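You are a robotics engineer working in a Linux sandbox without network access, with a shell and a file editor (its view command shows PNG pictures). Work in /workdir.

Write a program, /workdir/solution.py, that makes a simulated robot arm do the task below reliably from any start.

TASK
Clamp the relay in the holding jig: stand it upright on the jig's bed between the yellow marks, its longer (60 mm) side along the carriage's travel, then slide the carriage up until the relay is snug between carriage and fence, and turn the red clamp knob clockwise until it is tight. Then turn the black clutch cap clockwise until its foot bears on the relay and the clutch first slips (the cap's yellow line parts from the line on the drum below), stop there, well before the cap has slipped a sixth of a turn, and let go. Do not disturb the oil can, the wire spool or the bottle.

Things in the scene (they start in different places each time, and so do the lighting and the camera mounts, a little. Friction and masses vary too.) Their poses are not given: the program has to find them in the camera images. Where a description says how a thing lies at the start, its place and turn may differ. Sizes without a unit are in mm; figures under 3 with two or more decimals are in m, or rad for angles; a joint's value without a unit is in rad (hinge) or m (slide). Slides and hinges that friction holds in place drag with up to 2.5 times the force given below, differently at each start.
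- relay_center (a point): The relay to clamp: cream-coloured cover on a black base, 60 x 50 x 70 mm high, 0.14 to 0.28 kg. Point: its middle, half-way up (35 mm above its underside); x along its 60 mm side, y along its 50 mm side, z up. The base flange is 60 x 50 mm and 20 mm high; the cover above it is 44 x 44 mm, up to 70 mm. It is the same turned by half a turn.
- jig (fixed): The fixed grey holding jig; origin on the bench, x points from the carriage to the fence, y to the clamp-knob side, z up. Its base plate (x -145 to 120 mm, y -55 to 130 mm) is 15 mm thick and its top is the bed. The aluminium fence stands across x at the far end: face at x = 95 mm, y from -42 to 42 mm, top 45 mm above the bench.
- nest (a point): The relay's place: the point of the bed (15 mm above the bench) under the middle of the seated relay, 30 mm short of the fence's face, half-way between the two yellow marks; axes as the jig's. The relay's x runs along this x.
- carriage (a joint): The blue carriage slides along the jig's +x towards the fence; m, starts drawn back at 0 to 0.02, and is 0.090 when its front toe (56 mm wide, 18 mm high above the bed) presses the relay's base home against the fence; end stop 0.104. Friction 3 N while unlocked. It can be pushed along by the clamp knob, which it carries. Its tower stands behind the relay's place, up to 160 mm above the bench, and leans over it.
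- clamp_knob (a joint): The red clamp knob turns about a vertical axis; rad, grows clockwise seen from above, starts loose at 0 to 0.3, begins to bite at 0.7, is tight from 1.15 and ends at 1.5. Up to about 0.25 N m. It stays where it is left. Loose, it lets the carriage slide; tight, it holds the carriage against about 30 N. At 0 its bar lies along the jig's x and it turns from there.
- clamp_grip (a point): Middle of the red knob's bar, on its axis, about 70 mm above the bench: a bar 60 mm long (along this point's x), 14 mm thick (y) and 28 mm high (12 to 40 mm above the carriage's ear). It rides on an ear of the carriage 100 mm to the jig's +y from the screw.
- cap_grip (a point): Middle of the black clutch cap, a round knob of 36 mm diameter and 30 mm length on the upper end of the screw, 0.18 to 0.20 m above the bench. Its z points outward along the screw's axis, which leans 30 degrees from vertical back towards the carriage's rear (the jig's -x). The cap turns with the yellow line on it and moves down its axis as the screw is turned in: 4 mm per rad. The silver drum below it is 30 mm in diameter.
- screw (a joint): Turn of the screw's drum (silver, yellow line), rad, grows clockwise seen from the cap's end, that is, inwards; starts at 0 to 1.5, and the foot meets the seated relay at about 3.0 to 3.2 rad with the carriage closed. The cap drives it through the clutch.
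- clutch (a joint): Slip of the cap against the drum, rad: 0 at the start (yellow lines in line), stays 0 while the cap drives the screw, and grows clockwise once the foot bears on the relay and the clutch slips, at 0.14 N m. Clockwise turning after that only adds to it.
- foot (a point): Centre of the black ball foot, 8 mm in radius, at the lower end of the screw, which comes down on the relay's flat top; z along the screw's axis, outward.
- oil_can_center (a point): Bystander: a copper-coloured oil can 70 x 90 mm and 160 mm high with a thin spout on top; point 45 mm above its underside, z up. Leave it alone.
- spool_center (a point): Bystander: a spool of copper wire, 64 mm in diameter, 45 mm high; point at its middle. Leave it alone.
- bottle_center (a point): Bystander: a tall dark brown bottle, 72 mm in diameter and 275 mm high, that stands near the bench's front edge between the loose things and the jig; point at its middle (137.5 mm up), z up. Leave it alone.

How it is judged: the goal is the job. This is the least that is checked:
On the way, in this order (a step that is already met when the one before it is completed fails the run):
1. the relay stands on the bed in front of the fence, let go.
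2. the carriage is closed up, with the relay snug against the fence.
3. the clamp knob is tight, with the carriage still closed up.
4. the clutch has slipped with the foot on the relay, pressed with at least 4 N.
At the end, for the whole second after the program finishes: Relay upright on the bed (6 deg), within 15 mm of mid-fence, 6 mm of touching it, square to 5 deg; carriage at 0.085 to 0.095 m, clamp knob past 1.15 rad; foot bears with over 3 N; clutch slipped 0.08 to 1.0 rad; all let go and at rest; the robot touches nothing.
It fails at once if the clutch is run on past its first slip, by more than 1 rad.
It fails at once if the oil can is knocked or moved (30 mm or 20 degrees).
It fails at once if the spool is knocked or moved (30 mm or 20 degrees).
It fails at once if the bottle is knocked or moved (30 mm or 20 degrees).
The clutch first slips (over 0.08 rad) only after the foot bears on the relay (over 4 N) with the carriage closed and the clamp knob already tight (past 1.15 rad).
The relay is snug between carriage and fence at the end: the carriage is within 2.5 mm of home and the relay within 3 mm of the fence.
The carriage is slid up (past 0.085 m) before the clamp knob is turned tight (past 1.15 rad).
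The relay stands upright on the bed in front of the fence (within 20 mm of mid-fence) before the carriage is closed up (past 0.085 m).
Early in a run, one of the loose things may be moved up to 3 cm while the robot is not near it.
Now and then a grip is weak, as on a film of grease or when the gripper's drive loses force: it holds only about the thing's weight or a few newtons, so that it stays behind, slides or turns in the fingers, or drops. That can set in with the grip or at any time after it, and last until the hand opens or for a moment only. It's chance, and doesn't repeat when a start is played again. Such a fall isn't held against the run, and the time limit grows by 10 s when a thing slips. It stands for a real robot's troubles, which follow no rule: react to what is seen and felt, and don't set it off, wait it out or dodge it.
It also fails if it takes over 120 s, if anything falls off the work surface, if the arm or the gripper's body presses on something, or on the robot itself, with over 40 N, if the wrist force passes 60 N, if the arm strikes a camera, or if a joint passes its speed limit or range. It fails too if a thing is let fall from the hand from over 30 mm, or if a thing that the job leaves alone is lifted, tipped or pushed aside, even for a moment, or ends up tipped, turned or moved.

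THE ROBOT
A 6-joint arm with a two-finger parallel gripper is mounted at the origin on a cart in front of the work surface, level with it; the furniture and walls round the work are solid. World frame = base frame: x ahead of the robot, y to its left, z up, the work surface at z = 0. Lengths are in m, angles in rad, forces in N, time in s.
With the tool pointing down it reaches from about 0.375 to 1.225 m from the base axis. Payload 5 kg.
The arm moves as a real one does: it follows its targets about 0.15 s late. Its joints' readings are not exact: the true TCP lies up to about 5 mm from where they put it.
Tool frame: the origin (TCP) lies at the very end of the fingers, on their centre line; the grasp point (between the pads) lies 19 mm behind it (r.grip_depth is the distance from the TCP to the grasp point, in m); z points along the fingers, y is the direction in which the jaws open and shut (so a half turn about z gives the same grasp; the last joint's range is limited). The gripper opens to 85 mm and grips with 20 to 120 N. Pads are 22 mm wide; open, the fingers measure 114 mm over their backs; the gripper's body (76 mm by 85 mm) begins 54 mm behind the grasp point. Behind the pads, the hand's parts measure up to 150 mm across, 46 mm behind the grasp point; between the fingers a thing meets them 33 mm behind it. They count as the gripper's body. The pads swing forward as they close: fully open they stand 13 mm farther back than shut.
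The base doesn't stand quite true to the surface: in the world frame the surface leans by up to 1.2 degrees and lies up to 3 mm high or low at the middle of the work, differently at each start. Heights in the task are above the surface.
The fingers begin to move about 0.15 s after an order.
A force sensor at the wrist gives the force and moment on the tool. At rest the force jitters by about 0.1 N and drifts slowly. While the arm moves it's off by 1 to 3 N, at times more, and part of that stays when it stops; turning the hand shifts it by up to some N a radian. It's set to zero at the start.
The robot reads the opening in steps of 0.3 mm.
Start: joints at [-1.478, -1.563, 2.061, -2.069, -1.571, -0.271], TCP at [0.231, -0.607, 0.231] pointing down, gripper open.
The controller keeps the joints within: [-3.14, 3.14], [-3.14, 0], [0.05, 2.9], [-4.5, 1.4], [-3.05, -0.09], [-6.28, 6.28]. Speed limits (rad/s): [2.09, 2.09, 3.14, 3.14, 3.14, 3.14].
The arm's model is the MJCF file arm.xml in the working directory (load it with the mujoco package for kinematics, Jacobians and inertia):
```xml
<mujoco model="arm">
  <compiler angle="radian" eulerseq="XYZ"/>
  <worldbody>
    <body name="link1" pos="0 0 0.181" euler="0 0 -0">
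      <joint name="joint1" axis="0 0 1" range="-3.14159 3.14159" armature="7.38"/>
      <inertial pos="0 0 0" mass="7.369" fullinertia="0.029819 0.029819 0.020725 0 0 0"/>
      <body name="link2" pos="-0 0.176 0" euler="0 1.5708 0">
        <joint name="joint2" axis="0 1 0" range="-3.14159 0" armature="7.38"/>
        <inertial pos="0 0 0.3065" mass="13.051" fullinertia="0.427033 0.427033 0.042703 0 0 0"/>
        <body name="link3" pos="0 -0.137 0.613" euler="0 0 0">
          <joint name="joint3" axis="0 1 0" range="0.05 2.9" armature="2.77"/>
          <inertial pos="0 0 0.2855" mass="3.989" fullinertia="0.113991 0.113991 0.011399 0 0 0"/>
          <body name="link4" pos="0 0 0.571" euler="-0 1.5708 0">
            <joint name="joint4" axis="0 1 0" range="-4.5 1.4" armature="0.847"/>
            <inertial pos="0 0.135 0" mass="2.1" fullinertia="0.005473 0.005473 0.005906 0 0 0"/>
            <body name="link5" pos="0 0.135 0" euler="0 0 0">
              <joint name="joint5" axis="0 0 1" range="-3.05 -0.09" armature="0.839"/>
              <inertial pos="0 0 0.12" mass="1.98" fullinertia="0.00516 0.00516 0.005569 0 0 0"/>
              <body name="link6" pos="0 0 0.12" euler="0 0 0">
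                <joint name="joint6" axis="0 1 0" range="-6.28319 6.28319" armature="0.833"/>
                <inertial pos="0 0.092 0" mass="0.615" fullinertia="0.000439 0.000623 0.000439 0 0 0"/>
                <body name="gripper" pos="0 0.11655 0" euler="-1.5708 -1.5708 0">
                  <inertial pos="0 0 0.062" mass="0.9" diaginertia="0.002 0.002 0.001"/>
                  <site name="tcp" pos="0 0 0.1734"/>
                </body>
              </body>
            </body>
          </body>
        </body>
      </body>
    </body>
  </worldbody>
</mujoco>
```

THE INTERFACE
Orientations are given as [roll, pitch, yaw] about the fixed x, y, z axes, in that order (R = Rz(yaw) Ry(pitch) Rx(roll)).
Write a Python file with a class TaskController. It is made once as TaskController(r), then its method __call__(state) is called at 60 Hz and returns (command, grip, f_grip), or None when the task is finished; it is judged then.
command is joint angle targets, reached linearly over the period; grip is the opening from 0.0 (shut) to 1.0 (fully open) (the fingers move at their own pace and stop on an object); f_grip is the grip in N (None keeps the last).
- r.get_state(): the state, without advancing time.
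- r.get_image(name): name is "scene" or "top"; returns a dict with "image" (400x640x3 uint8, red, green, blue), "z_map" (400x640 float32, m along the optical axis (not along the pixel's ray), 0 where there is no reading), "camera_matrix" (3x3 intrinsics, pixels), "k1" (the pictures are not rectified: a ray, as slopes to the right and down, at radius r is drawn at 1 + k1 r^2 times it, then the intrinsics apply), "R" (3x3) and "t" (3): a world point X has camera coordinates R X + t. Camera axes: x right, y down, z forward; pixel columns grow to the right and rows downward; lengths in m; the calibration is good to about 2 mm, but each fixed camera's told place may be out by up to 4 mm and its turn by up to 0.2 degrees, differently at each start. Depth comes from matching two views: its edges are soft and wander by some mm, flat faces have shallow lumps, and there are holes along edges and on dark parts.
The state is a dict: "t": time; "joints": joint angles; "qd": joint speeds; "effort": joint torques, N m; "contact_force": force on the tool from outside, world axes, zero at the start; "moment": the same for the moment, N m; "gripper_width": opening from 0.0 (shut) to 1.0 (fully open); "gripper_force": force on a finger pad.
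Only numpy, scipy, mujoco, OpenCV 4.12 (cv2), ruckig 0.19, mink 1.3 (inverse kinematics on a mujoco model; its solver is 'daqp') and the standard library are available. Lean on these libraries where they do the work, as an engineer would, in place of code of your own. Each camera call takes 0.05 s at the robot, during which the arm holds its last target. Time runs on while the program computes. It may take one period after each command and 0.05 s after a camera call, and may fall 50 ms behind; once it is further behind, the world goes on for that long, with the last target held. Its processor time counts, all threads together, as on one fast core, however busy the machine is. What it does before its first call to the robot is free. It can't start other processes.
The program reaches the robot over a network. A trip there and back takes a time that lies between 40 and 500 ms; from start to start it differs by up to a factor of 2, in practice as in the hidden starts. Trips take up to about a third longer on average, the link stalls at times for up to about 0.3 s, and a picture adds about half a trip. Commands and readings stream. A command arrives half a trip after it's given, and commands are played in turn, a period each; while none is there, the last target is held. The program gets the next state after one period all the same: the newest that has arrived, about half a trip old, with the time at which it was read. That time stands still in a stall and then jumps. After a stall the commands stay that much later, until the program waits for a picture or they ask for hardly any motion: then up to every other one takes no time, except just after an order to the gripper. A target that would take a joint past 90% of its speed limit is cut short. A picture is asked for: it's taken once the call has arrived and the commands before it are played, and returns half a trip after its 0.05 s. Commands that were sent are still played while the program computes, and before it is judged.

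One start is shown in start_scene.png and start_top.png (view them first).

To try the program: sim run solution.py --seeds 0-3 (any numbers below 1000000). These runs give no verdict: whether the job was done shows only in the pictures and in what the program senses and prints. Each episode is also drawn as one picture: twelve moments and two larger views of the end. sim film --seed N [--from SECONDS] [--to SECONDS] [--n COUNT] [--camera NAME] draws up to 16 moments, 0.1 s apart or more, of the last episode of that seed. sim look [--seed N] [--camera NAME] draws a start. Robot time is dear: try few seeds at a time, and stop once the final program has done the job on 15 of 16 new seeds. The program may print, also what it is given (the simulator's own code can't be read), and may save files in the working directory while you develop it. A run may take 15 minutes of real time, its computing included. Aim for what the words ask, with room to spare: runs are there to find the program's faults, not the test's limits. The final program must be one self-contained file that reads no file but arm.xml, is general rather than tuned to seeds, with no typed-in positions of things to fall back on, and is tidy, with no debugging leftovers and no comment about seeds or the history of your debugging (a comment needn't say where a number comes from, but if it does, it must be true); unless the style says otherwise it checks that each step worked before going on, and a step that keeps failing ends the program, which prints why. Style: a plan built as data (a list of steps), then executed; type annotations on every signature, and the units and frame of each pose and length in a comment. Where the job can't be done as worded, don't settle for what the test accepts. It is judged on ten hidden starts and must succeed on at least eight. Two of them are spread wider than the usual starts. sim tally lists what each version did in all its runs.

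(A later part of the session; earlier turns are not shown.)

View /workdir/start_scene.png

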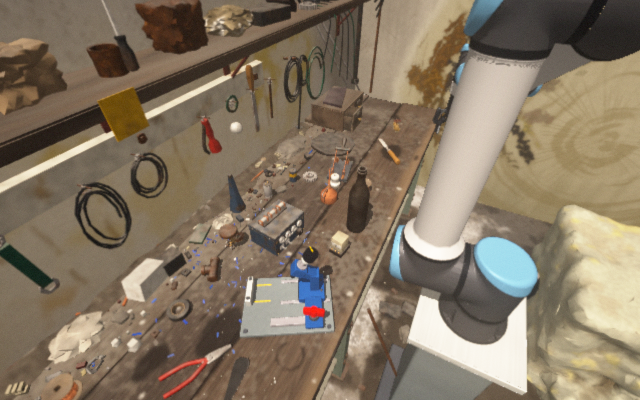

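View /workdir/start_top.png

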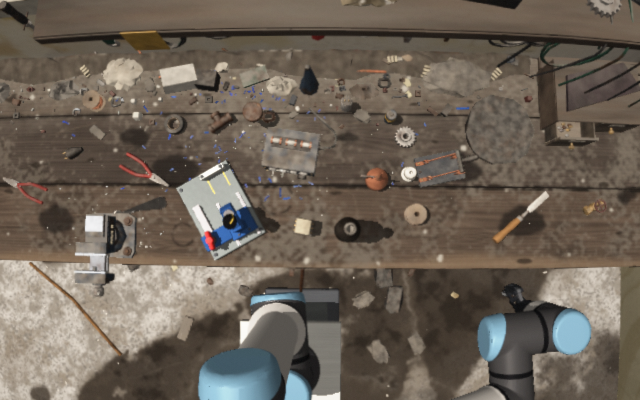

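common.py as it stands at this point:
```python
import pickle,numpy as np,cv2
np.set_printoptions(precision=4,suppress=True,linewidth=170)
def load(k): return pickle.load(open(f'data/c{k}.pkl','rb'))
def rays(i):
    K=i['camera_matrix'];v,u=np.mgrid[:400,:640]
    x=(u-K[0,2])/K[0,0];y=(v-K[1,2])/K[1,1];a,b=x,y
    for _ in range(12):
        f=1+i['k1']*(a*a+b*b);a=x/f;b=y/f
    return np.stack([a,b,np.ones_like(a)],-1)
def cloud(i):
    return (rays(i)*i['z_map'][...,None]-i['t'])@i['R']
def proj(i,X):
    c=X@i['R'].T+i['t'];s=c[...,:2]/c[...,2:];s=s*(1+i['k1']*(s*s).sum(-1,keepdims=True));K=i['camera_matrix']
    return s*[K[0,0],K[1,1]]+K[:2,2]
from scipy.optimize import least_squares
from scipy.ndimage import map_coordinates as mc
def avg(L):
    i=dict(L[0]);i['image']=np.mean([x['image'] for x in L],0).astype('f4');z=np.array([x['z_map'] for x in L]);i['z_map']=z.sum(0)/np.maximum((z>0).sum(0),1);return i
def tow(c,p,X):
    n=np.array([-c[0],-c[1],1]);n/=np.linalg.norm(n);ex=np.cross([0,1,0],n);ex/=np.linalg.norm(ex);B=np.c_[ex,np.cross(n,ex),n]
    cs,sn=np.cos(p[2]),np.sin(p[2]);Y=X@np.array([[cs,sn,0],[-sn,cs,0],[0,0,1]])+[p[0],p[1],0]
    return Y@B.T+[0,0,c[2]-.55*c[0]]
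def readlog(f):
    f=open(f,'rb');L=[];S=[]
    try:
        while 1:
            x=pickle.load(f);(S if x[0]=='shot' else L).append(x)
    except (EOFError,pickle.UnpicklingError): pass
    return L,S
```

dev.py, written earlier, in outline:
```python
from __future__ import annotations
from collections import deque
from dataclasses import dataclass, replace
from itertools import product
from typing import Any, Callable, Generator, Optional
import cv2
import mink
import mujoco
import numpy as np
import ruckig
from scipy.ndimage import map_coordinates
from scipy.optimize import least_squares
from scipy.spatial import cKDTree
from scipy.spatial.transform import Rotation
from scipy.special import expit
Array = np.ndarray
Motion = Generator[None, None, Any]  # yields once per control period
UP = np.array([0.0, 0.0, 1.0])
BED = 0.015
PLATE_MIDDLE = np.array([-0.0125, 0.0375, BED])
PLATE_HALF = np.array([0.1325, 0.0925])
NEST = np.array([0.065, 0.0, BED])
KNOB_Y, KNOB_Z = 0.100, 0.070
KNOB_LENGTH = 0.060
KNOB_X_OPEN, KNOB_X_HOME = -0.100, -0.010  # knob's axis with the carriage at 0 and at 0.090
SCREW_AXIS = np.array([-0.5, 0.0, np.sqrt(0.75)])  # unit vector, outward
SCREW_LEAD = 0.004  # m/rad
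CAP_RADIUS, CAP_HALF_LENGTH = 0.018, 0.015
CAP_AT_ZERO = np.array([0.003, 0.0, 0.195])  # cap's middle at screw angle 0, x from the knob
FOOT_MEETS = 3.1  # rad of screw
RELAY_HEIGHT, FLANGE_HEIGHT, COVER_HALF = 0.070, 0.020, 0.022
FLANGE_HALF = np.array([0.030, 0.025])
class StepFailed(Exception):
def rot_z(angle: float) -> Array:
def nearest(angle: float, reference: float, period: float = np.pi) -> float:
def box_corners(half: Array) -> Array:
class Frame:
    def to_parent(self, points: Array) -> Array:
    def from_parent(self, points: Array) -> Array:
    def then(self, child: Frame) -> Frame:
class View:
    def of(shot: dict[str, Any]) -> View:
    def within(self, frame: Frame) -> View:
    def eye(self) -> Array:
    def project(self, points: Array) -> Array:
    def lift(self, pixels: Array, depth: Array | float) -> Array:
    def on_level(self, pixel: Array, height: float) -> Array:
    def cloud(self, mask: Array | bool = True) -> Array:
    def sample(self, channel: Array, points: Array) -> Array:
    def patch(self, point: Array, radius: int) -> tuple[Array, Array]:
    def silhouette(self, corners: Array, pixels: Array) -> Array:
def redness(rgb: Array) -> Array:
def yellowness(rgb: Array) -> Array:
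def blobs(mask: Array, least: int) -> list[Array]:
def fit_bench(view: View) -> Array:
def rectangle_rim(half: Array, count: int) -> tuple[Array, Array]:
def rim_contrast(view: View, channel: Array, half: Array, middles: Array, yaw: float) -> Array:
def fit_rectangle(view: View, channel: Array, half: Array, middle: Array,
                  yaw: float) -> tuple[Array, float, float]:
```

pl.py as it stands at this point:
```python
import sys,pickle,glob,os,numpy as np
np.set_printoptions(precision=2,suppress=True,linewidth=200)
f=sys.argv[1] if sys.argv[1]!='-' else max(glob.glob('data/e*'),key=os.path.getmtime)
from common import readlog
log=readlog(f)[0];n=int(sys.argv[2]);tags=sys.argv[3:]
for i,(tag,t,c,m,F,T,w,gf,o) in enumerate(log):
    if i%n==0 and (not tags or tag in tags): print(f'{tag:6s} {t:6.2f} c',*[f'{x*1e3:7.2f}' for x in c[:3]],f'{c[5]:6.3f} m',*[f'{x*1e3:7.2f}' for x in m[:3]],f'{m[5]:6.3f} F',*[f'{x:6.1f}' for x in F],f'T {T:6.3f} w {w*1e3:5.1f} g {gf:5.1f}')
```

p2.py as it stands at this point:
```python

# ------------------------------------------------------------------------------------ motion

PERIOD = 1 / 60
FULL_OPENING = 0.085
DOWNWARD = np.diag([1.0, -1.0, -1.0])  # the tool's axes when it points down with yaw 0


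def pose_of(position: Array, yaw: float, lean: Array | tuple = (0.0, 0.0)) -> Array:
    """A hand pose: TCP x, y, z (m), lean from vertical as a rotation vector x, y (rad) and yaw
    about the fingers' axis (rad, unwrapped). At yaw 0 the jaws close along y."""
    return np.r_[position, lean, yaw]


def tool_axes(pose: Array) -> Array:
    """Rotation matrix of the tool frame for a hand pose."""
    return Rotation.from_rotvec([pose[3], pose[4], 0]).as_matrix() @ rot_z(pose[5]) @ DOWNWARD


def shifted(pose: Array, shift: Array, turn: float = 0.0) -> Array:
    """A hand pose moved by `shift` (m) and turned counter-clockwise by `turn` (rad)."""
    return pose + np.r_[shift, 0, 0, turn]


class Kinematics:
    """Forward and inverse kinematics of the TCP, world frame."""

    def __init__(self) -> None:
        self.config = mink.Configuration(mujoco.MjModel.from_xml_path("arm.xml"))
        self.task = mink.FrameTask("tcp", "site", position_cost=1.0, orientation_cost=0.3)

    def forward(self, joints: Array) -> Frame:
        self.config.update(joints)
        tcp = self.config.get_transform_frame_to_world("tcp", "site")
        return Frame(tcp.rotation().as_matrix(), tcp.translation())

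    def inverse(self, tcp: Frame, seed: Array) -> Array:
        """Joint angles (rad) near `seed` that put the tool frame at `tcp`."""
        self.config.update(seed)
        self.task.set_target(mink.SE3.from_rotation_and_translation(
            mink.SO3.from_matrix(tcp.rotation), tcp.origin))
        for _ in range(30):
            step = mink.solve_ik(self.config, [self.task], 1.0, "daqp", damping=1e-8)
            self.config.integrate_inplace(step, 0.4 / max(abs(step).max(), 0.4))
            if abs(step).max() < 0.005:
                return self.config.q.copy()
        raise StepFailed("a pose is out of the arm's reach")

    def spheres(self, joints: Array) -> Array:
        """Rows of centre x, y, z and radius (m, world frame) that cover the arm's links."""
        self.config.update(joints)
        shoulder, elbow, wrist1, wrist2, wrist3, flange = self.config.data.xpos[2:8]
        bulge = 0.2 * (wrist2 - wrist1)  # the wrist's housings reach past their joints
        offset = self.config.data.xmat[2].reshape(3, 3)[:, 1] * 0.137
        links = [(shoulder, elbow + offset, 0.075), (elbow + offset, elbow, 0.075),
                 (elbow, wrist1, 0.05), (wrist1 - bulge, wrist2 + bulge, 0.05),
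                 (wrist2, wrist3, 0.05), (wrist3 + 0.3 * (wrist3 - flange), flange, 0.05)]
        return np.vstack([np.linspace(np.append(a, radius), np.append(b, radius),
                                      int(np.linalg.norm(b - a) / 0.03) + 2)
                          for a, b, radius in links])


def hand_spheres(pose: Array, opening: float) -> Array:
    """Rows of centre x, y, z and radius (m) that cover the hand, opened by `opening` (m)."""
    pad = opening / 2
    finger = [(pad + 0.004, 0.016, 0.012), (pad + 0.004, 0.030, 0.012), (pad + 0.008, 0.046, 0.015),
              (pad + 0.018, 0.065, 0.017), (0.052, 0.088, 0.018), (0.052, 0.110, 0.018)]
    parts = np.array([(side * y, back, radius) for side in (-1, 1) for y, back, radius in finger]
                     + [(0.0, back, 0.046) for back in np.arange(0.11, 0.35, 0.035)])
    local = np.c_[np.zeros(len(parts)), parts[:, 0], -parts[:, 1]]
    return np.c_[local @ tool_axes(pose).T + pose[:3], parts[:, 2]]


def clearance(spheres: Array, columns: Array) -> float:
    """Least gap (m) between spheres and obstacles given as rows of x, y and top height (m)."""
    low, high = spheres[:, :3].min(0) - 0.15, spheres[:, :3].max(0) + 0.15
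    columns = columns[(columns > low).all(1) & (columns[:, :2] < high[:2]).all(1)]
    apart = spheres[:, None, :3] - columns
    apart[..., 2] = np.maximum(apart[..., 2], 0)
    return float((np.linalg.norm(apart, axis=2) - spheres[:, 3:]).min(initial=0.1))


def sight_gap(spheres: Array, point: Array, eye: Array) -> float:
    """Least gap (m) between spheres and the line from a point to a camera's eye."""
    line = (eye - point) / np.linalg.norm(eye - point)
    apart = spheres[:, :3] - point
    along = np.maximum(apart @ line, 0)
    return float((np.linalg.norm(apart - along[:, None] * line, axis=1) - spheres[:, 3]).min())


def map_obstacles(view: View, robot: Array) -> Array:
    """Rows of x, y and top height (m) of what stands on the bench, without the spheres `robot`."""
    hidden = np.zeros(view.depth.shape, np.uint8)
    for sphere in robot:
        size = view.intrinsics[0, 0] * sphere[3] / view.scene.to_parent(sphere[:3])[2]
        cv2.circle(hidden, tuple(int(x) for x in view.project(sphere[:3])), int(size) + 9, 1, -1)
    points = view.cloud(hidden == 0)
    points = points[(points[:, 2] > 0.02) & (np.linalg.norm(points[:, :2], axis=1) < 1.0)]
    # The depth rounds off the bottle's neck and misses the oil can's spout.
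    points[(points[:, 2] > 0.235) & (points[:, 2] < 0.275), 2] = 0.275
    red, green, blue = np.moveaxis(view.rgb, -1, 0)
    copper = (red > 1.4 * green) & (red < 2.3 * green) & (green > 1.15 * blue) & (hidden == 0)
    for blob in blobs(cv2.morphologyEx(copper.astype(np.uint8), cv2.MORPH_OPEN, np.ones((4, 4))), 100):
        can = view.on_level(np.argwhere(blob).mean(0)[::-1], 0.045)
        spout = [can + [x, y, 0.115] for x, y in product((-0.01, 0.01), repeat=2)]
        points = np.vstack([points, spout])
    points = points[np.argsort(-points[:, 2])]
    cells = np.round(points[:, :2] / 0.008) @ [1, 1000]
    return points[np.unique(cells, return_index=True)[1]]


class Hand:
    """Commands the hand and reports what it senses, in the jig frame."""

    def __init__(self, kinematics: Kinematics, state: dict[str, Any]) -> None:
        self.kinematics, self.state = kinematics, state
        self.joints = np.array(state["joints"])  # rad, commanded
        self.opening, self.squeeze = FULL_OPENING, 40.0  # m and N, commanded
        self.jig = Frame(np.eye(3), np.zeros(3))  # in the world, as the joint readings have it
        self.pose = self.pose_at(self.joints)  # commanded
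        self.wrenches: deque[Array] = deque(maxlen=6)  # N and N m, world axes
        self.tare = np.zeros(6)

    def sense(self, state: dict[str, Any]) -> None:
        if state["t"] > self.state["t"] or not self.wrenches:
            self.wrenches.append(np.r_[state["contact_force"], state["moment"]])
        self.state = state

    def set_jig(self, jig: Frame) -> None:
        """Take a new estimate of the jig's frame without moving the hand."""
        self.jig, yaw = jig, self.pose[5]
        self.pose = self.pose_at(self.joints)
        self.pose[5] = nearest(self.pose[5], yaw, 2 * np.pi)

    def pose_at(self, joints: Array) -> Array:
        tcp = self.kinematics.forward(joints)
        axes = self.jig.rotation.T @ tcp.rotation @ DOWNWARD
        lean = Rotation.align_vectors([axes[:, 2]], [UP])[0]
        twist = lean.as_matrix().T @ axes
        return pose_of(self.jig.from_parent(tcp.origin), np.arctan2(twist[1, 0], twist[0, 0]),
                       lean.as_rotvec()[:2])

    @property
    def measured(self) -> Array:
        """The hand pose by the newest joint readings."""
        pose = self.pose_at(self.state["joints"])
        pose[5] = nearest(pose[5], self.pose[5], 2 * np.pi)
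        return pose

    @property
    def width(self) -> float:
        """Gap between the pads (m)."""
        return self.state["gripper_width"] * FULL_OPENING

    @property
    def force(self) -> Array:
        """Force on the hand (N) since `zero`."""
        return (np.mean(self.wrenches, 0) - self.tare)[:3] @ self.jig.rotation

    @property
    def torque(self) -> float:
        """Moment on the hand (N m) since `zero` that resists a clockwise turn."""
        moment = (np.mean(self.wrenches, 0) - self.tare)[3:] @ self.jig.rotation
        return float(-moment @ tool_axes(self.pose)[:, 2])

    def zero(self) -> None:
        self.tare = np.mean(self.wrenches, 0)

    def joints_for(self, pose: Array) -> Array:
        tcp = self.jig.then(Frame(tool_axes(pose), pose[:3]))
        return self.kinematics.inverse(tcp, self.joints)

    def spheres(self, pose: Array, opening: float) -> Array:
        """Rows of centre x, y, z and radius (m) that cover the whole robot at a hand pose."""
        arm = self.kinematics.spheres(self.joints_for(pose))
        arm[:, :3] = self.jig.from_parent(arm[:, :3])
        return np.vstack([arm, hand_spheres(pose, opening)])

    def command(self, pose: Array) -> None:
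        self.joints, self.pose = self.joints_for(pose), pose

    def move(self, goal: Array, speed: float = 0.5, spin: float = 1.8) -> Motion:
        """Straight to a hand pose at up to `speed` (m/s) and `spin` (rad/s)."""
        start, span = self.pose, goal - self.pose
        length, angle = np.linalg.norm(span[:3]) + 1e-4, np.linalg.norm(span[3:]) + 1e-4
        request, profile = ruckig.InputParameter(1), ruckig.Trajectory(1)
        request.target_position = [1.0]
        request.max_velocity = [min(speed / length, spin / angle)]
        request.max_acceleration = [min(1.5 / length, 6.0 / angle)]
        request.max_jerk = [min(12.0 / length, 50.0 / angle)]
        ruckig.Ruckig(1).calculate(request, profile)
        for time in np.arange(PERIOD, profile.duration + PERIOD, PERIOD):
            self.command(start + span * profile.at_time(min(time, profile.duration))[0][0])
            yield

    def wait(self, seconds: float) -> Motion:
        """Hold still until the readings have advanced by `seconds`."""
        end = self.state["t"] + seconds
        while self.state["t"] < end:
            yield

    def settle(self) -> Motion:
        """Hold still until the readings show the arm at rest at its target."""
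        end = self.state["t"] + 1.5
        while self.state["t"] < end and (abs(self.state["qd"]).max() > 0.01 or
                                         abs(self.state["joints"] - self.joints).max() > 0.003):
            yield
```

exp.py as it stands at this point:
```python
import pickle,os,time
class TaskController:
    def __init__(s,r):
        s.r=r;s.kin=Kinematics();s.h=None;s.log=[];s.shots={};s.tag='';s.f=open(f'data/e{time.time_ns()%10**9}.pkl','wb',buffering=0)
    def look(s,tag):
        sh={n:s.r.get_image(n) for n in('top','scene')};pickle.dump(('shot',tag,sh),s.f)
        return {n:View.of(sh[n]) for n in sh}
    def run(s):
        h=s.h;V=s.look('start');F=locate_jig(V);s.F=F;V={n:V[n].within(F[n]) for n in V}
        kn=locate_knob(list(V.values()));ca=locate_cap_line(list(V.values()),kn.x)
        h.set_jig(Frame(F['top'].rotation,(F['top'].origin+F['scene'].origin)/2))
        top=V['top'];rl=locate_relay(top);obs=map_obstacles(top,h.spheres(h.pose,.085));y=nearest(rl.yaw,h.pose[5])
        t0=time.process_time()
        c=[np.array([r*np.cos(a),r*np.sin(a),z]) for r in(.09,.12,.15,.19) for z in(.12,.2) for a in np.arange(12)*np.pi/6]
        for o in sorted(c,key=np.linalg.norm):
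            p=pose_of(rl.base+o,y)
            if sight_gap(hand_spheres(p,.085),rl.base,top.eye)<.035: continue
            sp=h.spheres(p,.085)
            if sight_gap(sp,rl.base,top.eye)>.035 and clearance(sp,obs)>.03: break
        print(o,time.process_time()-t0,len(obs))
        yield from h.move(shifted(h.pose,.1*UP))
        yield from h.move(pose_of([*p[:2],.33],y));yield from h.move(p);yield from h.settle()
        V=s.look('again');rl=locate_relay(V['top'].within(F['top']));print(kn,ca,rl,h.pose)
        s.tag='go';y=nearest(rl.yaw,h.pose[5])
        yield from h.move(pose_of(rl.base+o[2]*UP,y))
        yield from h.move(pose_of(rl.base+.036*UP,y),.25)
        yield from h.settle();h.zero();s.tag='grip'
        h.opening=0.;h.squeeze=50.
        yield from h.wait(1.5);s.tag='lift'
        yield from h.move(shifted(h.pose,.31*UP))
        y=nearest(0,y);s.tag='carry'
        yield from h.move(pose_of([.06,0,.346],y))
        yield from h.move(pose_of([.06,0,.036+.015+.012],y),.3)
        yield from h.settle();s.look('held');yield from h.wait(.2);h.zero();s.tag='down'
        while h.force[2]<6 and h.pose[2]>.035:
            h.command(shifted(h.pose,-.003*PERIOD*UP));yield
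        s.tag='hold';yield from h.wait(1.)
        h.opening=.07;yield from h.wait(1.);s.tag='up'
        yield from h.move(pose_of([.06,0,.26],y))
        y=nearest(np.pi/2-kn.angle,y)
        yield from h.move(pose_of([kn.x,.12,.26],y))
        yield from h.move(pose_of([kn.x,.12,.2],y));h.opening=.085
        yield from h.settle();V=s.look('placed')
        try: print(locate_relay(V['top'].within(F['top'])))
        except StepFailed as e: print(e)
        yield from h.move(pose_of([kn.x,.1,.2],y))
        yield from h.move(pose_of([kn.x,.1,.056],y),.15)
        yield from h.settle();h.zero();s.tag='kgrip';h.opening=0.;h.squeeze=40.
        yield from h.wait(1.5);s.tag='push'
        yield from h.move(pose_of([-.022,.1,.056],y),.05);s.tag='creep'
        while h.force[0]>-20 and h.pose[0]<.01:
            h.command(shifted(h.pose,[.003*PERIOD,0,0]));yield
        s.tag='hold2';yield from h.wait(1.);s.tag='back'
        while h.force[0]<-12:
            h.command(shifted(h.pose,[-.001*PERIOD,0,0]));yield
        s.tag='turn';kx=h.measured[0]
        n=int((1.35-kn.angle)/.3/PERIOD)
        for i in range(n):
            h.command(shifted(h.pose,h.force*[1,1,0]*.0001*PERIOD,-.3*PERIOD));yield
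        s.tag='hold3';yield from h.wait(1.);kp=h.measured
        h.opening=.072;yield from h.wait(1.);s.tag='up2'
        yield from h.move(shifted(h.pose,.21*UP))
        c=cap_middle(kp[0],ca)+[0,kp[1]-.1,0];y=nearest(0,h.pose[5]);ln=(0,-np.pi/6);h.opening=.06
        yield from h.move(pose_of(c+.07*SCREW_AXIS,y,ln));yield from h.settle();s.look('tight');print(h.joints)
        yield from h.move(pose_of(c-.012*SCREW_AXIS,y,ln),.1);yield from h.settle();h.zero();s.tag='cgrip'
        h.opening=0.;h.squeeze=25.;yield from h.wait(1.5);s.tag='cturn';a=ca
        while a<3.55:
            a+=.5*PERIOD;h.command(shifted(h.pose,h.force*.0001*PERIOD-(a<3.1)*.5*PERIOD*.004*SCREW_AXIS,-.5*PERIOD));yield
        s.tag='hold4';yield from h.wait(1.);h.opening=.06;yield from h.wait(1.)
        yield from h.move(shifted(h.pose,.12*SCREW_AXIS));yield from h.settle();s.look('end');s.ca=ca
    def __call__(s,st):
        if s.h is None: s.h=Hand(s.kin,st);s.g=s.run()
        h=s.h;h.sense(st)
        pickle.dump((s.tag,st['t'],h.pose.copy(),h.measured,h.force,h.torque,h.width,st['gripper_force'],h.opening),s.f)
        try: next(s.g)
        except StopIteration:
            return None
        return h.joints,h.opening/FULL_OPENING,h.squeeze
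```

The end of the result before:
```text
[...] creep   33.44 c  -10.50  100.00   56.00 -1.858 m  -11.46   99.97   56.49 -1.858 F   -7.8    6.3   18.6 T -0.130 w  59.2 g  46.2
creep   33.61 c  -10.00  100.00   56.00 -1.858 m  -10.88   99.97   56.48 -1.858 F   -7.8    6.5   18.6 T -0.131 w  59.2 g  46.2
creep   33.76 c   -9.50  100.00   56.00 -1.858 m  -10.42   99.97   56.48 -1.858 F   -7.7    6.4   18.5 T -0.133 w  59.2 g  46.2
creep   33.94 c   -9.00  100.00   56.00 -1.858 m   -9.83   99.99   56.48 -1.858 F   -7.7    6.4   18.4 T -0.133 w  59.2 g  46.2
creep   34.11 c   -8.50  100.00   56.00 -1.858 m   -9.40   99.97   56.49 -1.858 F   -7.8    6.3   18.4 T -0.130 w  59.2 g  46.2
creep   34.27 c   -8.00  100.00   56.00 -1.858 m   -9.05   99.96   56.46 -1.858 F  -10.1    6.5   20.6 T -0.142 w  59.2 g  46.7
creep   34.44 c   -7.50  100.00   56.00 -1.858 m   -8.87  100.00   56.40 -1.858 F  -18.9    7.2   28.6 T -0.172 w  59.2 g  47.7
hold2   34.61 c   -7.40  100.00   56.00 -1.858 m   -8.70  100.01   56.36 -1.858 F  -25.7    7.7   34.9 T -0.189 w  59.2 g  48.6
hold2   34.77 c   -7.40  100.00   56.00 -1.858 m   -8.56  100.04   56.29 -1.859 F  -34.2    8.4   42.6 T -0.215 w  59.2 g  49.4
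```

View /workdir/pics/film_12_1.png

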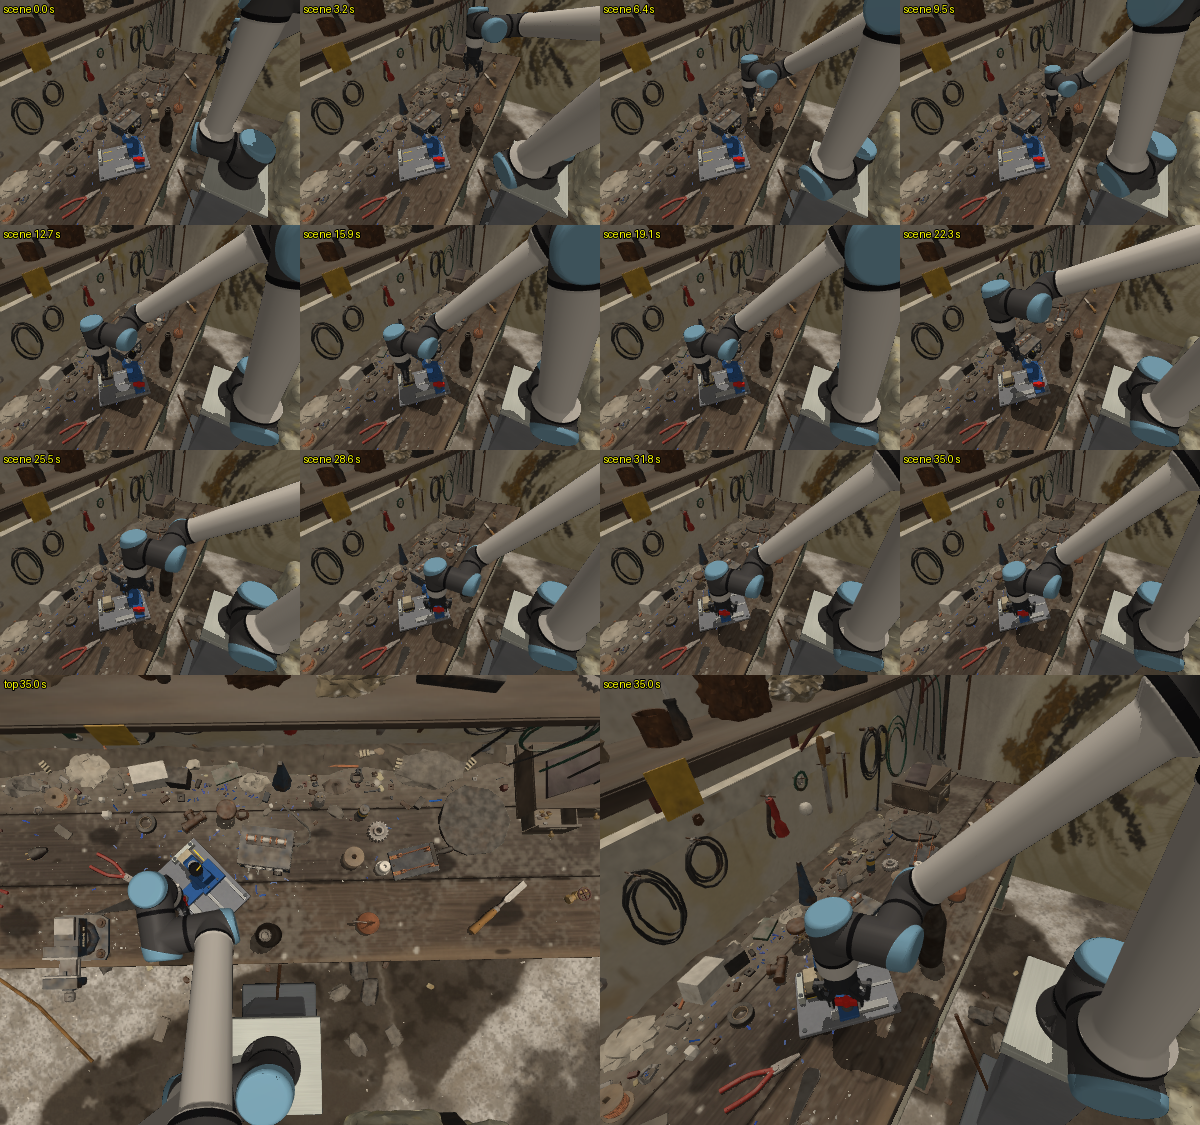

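```bash
cd /workdir; cat > t3.py <<'E'
from common import *
from dev import *
import glob
L,S=readlog(glob.glob('data/e*')[0])
V={n:View.of(S[0][2][n]) for n in('top','scene')};F=locate_jig(V)
k=Kinematics();h=Hand(k,load(1)['state']);h.set_jig(Frame(F['top'].rotation,(F['top'].origin+F['scene'].origin)/2))
import mujoco
def row(t0,t1,dF=0):
    R=[l for l in L if t0<l[1]<t1];c=np.mean([l[2] for l in R],0);m=np.mean([l[3] for l in R],0);f=np.mean([l[4] for l in R],0)+dF
    q=h.joints_for(c);h.joints=q;q=h.joints_for(c);qm=h.joints_for(m);k.config.update(q);J=np.zeros((3,6));mujoco.mj_jacSite(k.config.model,k.config.data,J,None,0)
    tau=J.T@(h.jig.rotation@f);print(f,tau,(qm-q)*1e3,tau/(qm-q))
row(8.4,8.8);row(19.1,19.7,np.array([0,0,-2.4]));row(27.5,28.1);row(34.85,35)
print(np.diag(k.config.data.qM[:0]) if 0 else '')
ims=[]
for _,tag,sh in S[1:]:
  for n in sh:
    v=View.of(sh[n]).within(F[n]);u,w=v.project(np.array([.0,.03,.06])).astype(int)
    ims.append(cv2.resize(sh[n]['image'][w-60:w+60,u-60:u+60],(720,720),interpolation=cv2.INTER_CUBIC))
cv2.imwrite('a.png',np.vstack([np.hstack(ims[2:4]),np.hstack(ims[4:6])])[...,::-1])
E
python t3.py
```

View /workdir/a.png

```text
[ 0.4536 -0.1941  3.5761] [ 0.1823 -2.125  -1.8922 -0.5156  0.1137  0.    ] [ 0.0139 -0.1593 -0.3209 -0.2522  0.0093 -0.0069] [13097.22   13338.1827  5897.4859  2044.1267 12184.3863    -0.0432]
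[-3.9185  2.2677 18.9901] [  0.2965 -12.163   -6.3003  -0.9777  -0.1755  -0.    ] [ 0.0286 -0.8819 -1.0763 -0.4716  0.0352 -0.0065] [10363.3563 13791.4083  5853.7366  2072.9323 -4985.5298     0.3846]
[-1.3705  2.4304 11.467 ] [ 0.9018 -5.2562 -3.6085 -0.6225  0.2938  0.    ] [ 0.0578 -0.3706 -0.5892 -0.2558  0.1073  0.0368] [15602.5389 14181.0381  6124.1177  2433.4602  2738.6221     0.0336]
numpy/_core/fromnumeric.py:3860: RuntimeWarning: Mean of empty slice.
  return _methods._mean(a, axis=axis, dtype=dtype,
numpy/_core/_methods.py:144: RuntimeWarning: invalid value encountered in scalar divide
  ret = ret.dtype.type(ret / rcount)
Traceback (most recent call last):
  File "/workdir/t3.py", line 12, in <module>
    row(8.4,8.8);row(19.1,19.7,np.array([0,0,-2.4]));row(27.5,28.1);row(34.85,35)
                                                                    ~~~^^^^^^^^^^
  File "/workdir/t3.py", line 10, in row
    q=h.joints_for(c);h.joints=q;q=h.joints_for(c);qm=h.joints_for(m);k.config.update(q);J=np.zeros((3,6));mujoco.mj_jacSite(k.config.model,k.config.data,J,None,0)
  File "/workdir/dev.py", line 564, in joints_for
    tcp = self.jig.then(Frame(tool_axes(pose), pose[:3]))
                              ~~~~~~~~~^^^^^^
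  File "/workdir/dev.py", line 411, in tool_axes
    return Rotation.from_rotvec([pose[3], pose[4], 0]).as_matrix() @ rot_z(pose[5]) @ DOWNWARD
                                 ~~~~^^^
IndexError: invalid index to scalar variable.
```

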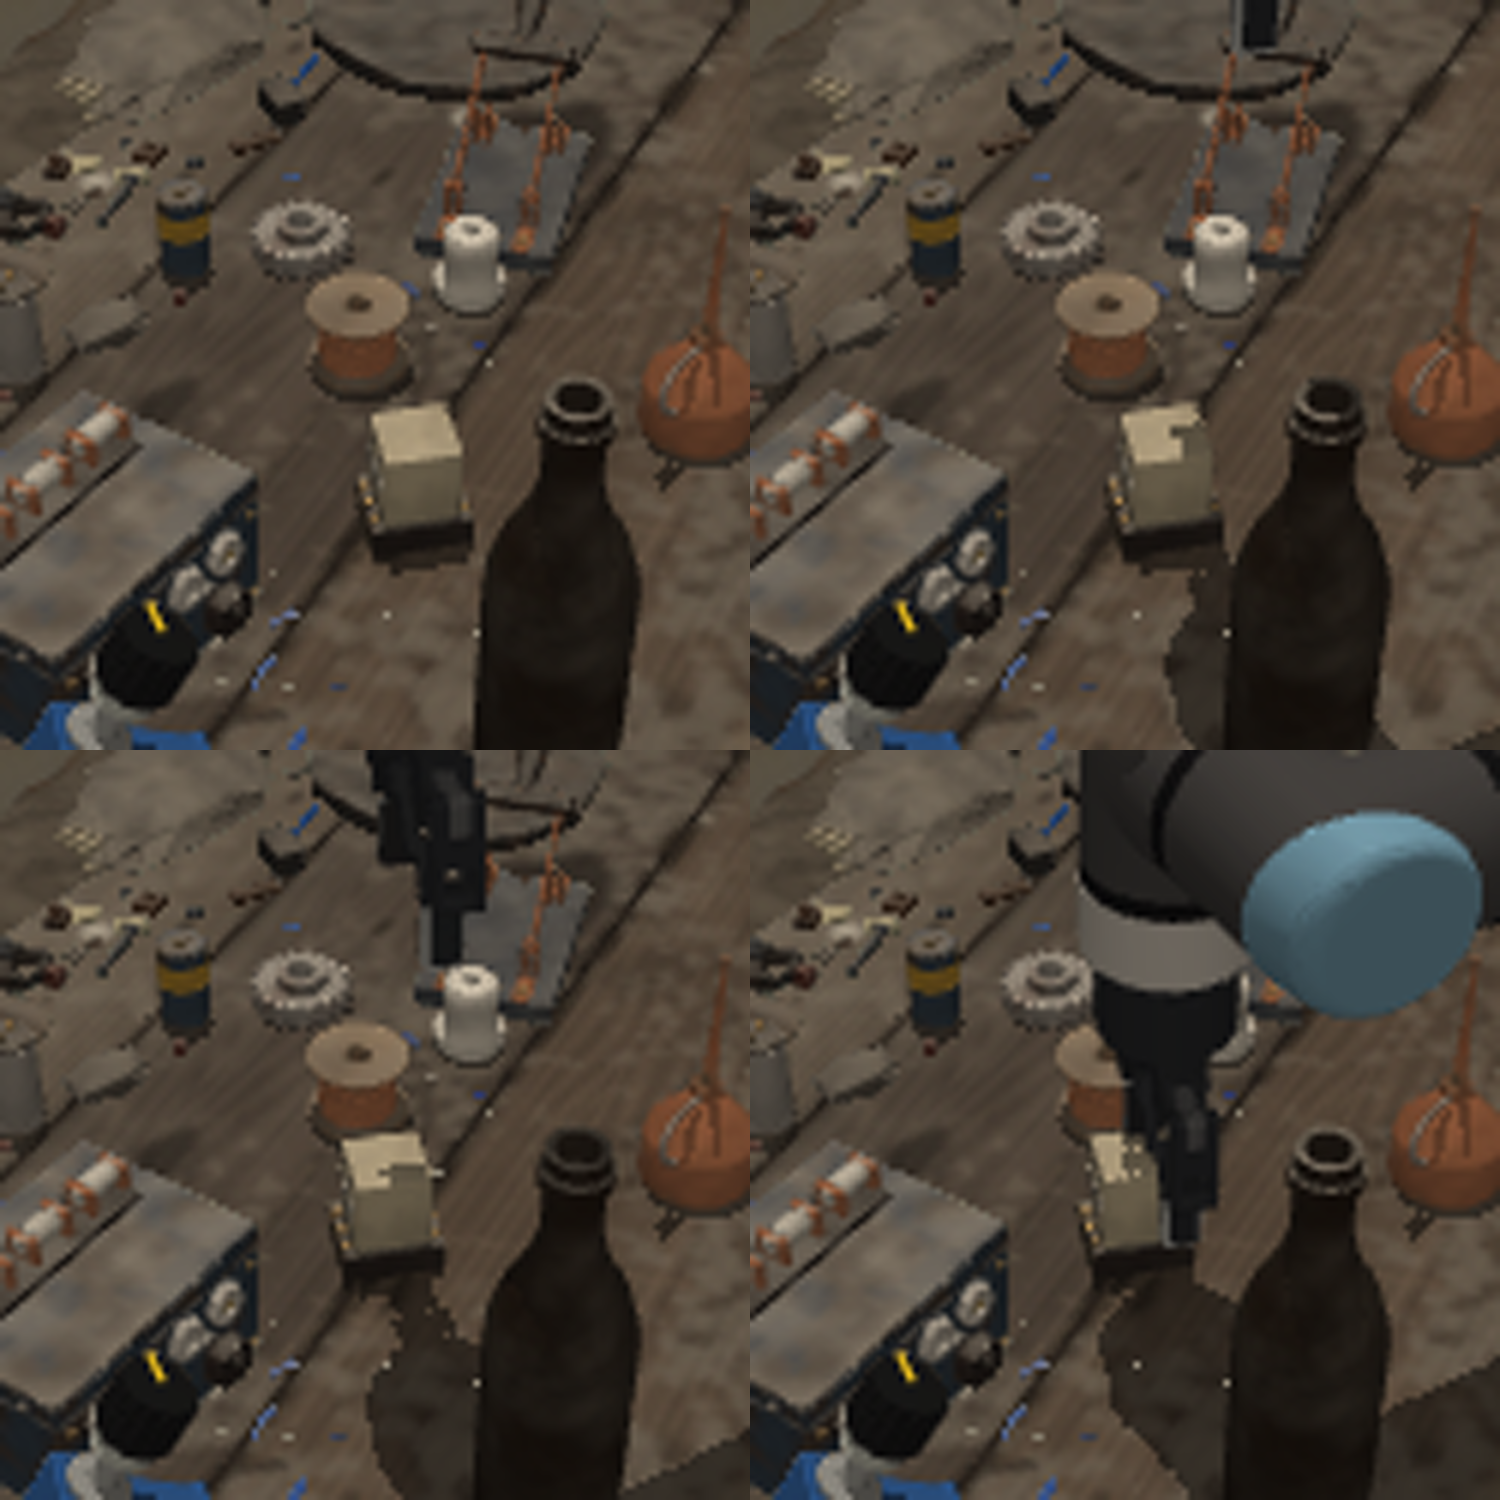

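```bash
cd /workdir; sed -i 's/row(34.85,35)/row(34.7,35)/' t3.py; python t3.py | tail -2
```

View /workdir/a.png

```text
[-33.146    8.2771  41.6696] [ -1.1578 -19.8429   3.0626   4.3199  -3.3695  -0.    ] [-0.356  -1.7646  1.0407  1.753  -1.4684 -0.192 ] [ 3252.5024 11245.0923  2942.9411  2464.2304  2294.7062     0.0049]
```

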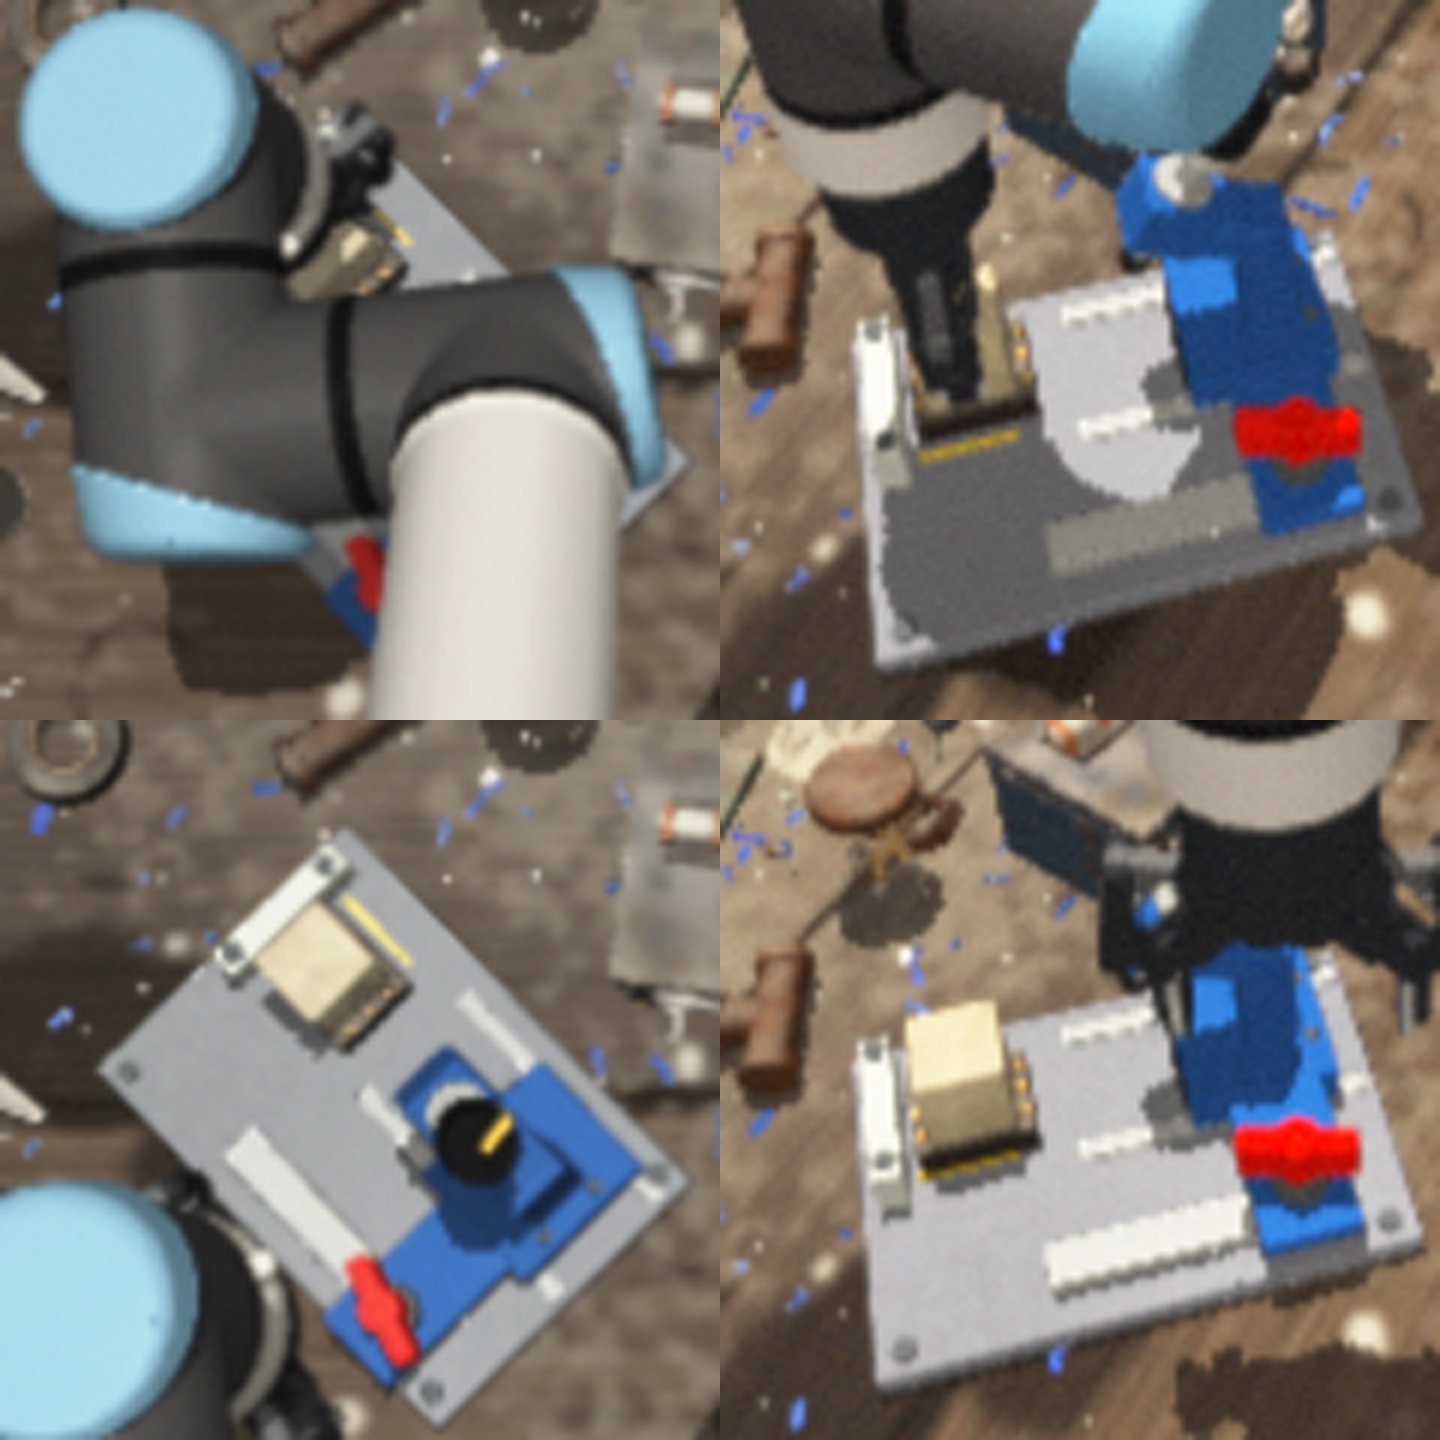

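```bash
cd /workdir; python - <<'E'
s=open('p2.py').read()
s=s.replace('''DOWNWARD = np''','''SERVO_STIFFNESS = np.array([14e3, 14e3, 6e3, 2.1e3, 2.1e3, 2.1e3])  # N m/rad, by joint
DOWNWARD = np''')
s=s.replace('''    def spheres(self, joints: Array)''','''    def compliance(self, joints: Array) -> Array:
        """How far (m) the TCP gives way per newton on it: a 3 x 3 matrix, world axes."""
        self.config.update(joints)
        jacobian = self.forward(joints).rotation @ self.config.get_frame_jacobian("tcp", "site")[:3]
        return jacobian / SERVO_STIFFNESS @ jacobian.T

    def spheres(self, joints: Array)''')
s=s.replace('''    def wait(self''','''    def comply(self, push: Array | None = None, turn: float = 0.0, lead: float = 0.0) -> None:
        """One period of giving way to whatever the hand touches while exerting `push` (N) on it.

        The target is the measured position plus the servos' deflection under `push`, so the
        force stays bounded however late the readings are. The hand also turns clockwise by
        `turn` (rad) and advances along its fingers by `lead` (m/rad) as it turns.
        """
        seen, along = self.measured, tool_axes(self.pose)[:, 2]
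        target = seen[:3] + along * lead * (seen[5] - self.pose[5])
        if push is not None:
            give = self.kinematics.compliance(self.joints) @ self.jig.rotation @ push
            target += give @ self.jig.rotation
        shift = 0.3 * (target - self.pose[:3]) + along * lead * turn
        self.command(shifted(self.pose, shift, -turn))

    def wait(self''')
open('p2.py','w').write(s)
s=open('exp.py').read()
a=s.index("        while h.force[2]<6");b=s.index("        h.opening=.07;")
s=s[:a]+'''        h.squeeze=20.
        while h.force[2]<15: h.comply(-25*UP);yield
        s.tag='hold';z0=h.pose[2]
        while h.force[2]<38 and h.pose[2]>z0-.005: h.command(shifted(h.pose,np.array([-.0006,.0003,-.001])*PERIOD));yield
        for i in range(60): h.comply(-3*UP);yield
'''+s[b:]
s=s.replace("        try: print(locate_relay(V['top'].within(F['top'])))\n        except StepFailed as e: print(e)\n","        rl=locate_relay(V['top'].within(F['top']));print(rl);h.set_jig(h.jig.then(Frame(np.eye(3),np.array([0,-rl.base[1],0]))))\n")
a=s.index("        yield from h.wait(1.5);s.tag='push'");b=s.index("        h.opening=.072")
s=s[:a]+'''        for i in range(70): h.comply();yield
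        s.look('knob0');s.tag='push';X=np.array([1.,0,0])
        yield from h.move(shifted(h.pose,X*(-.02-h.pose[0])),.05);yield from h.settle();s.look('knob1');s.tag='creep'
        while h.force[0]>-20: h.comply(28*X);yield
        s.tag='hold2'
        for i in range(60): h.comply(14*X);yield
        s.tag='turn'
        for i in range(int((1.35-kn.angle)/.4/PERIOD)): h.comply(14*X,.4*PERIOD);yield
        s.tag='hold3'
        for i in range(60): h.comply(10*X);yield
        kp=h.measured
'''+s[b:]
a=s.index("        h.opening=0.;h.squeeze=25.");b=s.index("        s.tag='hold4'")
s=s[:a]+'''        h.squeeze=20.
        for w in np.arange(.046,.03,-.008*PERIOD): h.opening=w;h.comply();yield
        h.opening=0.;h.squeeze=30.
        for i in range(60): h.comply();yield
        s.tag='cturn';a=ca
        while a<3.6:
            a+=.5*PERIOD;h.comply(None,.5*PERIOD,.004*(a<3.1));yield
'''+s[b:]
open('exp.py','w').write(s)
E
cat p1.py p2.py exp.py > dev.py; sim run dev.py --seeds 2; python pl.py - 12 down hold kgrip creep hold2 turn hold3 cgrip cturn hold4
```

```text
seed 2: stopped at 27.98 s: the program stopped with an error, or used up its computing time (27.98 s, 0.36 s of it while the program computed)
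  peaks (forces smoothed over 0.04 s; joint_speed as a share of its limit): {'wrist_N': 47.35, 'joint_speed': 0.5}
  printed:
    Traceback (most recent call last):
      File "/workdir/dev.py", line 702, in __call__
        try: next(s.g)
             ~~~~^^^^^
      File "/workdir/dev.py", line 669, in run
        rl=locate_relay(V['top'].within(F['top']));print(rl);h.set_jig(h.jig.then(Frame(np.eye(3),np.array([0,-rl.base[1],0]))))
      File "/workdir/dev.py", line 389, in locate_relay
        raise StepFailed("the relay is not in sight")
    program.StepFailed: the relay is not in sight
    [-1.20000000e-01  1.46957616e-17  1.20000000e-01] 0.023938738999999987 5853
    Knob(x=np.float64(-0.09055019557520945), angle=np.float64(0.2534794574764785)) 1.1582160191624922 Relay(base=array([-2.08988529e-02, -4.54764299e-01,  5.55111512e-17]), yaw=np.float64(2.568308114957403)) [-0.15846867 -0.45904114  0.12        0.          0.         -0.57733626]
seed 2 drawn, picture: /workdir/pics/film_14_2.png
1 run
down    15.44 c   58.06    0.65   61.16  0.000 m   59.85    0.05   62.87  0.000 F    0.0    0.1    0.1 T -0.000 w  44.4 g  51.6
down    15.62 c   57.94    0.68   61.06  0.000 m   59.85    0.03   62.86 -0.000 F    0.0    0.1    0.1 T -0.002 w  44.4 g  51.6
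down    15.85 c   57.50    0.83   60.63  0.000 m   58.55    0.47   61.63 -0.000 F    0.1    0.2    0.2 T -0.001 w  44.4 g  51.6
down    16.02 c   56.03    1.32   59.27  0.000 m   57.87    0.71   60.97 -0.000 F    0.0    0.1    0.2 T -0.001 w  44.4 g  51.6
down    16.22 c   55.90    1.36   59.14  0.000 m   57.81    0.72   60.93 -0.000 F    0.0    0.2    0.3 T  0.000 w  44.4 g  51.6
down    16.43 c   55.06    1.63   58.36  0.000 m   56.67    1.09   59.86 -0.000 F    0.1    0.0    0.3 T  0.000 w  44.4 g  51.6
down    16.57 c   54.21    1.92   57.57  0.000 m   55.96    1.34   59.20  0.000 F    0.2   -0.1    0.2 T -0.001 w  44.4 g  51.6
down    16.77 c   53.84    2.03   57.22  0.000 m   55.69    1.43   58.93  0.000 F    0.1    0.0    0.2 T  0.000 w  44.4 g  51.6
down    17.05 c   52.79    2.40   56.25  0.000 m   54.39    1.86   57.73 -0.000 F    0.1   -0.1    0.0 T  0.002 w  44.4 g  51.6
down    17.17 c   52.24    2.58   55.76  0.000 m   54.15    1.95   57.51  0.000 F    0.1    0.1   -0.0 T -0.000 w  44.4 g  51.6
down    17.42 c   51.72    2.75   55.26  0.000 m   53.48    2.17   56.87 -0.000 F    0.2    0.1    0.1 T -0.001 w  44.4 g  51.6
down    17.64 c   50.78    3.07   54.40  0.000 m   52.37    2.53   55.88 -0.000 F    0.1   -0.1    0.0 T -0.001 w  44.4 g  51.6
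down    17.80 c   50.21    3.25   53.89  0.000 m   51.99    2.65   55.53 -0.000 F    0.1   -0.1   -0.0 T -0.000 w  44.4 g  51.6
down    18.02 c   49.67    3.43   53.38  0.000 m   51.51    2.82   55.06 -0.000 F   -0.0   -0.1    0.1 T  0.001 w  44.4 g  51.6
down    18.24 c   48.86    3.71   52.64  0.000 m   50.44    3.19   54.09  0.000 F    0.3   -0.0    0.2 T -0.000 w  44.4 g  51.6
down    18.42 c   48.05    3.96   51.92  0.000 m   49.88    3.35   53.58 -0.000 F    0.2   -0.0    0.3 T  0.002 w  44.4 g  51.6
down    18.64 c   47.52    4.15   51.43  0.000 m   49.19    3.58   52.95 -0.000 F    0.2    0.1    0.2 T  0.001 w  44.4 g  51.6
down    18.82 c   46.68    4.43   50.67  0.000 m   48.46    3.83   52.27  0.000 F    0.2    0.2    0.2 T  0.001 w  44.4 g  51.6
down    18.97 c   46.07    4.63   50.12  0.000 m   47.93    4.01   51.80 -0.000 F    0.2    0.1    0.1 T  0.001 w  44.4 g  51.6
down    19.22 c   45.28    4.89   49.40  0.000 m   47.01    4.31   50.97 -0.000 F    0.1    0.2    0.1 T -0.003 w  44.4 g  51.6
down    19.44 c   44.79    5.06   48.96  0.000 m   46.62    4.46   50.60  0.000 F    0.2    0.1    0.1 T  0.002 w  44.4 g  51.6
down    19.62 c   44.28    5.23   48.50  0.000 m   46.09    4.63   50.13  0.000 F    0.1    0.1    0.7 T -0.003 w  44.4 g  51.8
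down    19.82 c   44.08    5.29   48.29  0.000 m   46.00    4.64   50.02 -0.000 F    1.0   -0.3   11.6 T -0.016 w  44.4 g  53.0
hold    20.00 c   44.00    5.32   48.18  0.000 m   45.94    4.66   49.96 -0.000 F    1.6   -0.5   17.2 T -0.024 w  44.4 g  53.7
hold    20.23 c   43.88    5.38   47.98  0.000 m   45.87    4.69   49.89 -0.000 F    2.0   -0.6   23.1 T -0.033 w  44.4 g  54.3
hold    20.43 c   43.76    5.44   47.78  0.000 m   45.88    4.68   49.89 -0.000 F    1.9   -0.6   24.9 T -0.034 w  44.4 g  54.5
hold    20.63 c   43.64    5.50   47.58  0.000 m   45.90    4.71   49.84  0.000 F    1.1   -0.6   28.2 T -0.040 w  44.4 g  55.0
hold    20.82 c   43.52    5.56   47.38  0.000 m   45.89    4.69   49.82 -0.000 F   -0.3   -0.6   32.4 T -0.047 w  44.4 g  55.5
hold    20.97 c   43.40    5.62   47.18  0.000 m   45.90    4.70   49.78  0.000 F   -1.3   -0.7   35.4 T -0.053 w  44.4 g  55.8
hold    21.18 c   45.11    5.00   48.95  0.000 m   45.88    4.70   49.73  0.000 F   -2.7   -0.6   39.3 T -0.057 w  44.4 g  56.3
hold    21.44 c   45.66    4.79   49.49  0.000 m   45.90    4.71   49.72 -0.000 F   -5.1   -0.7   45.4 T -0.058 w  44.4 g  57.1
hold    21.60 c   45.70    4.79   49.51  0.000 m   45.94    4.71   49.76  0.000 F   -6.3   -0.6   47.0 T -0.045 w  44.4 g  56.8
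hold    21.78 c   45.80    4.70   49.73  0.000 m   46.05    4.60   49.98 -0.000 F   -3.1   -0.6   19.9 T  0.014 w  44.4 g  53.4
hold    22.04 c   45.90    4.65   49.81  0.000 m   46.15    4.58   50.02  0.000 F   -2.9   -0.9   13.4 T  0.036 w  44.4 g  53.0
hold    22.23 c   45.93    4.66   49.83  0.000 m   46.14    4.58   50.05  0.000 F   -1.3   -0.7    9.8 T  0.030 w  44.4 g  52.5
hold    22.39 c   45.93    4.66   49.83  0.000 m   46.16    4.57   50.09 -0.000 F   -0.4   -0.4    7.2 T  0.022 w  44.4 g  52.3
hold    22.60 c   45.93    4.66   49.83  0.000 m   46.16    4.56   50.08  0.000 F   -0.6   -0.2    6.9 T  0.022 w  44.4 g  52.3
hold    22.84 c   45.93    4.66   49.83  0.000 m   45.94    4.66   49.84  0.000 F    0.0   -0.1    2.0 T  0.001 w  66.9 g   0.0
hold    23.00 c   45.93    4.66   49.83  0.000 m   45.92    4.64   49.84 -0.000 F    0.1   -0.0    2.0 T  0.003 w  70.0 g   0.0
```

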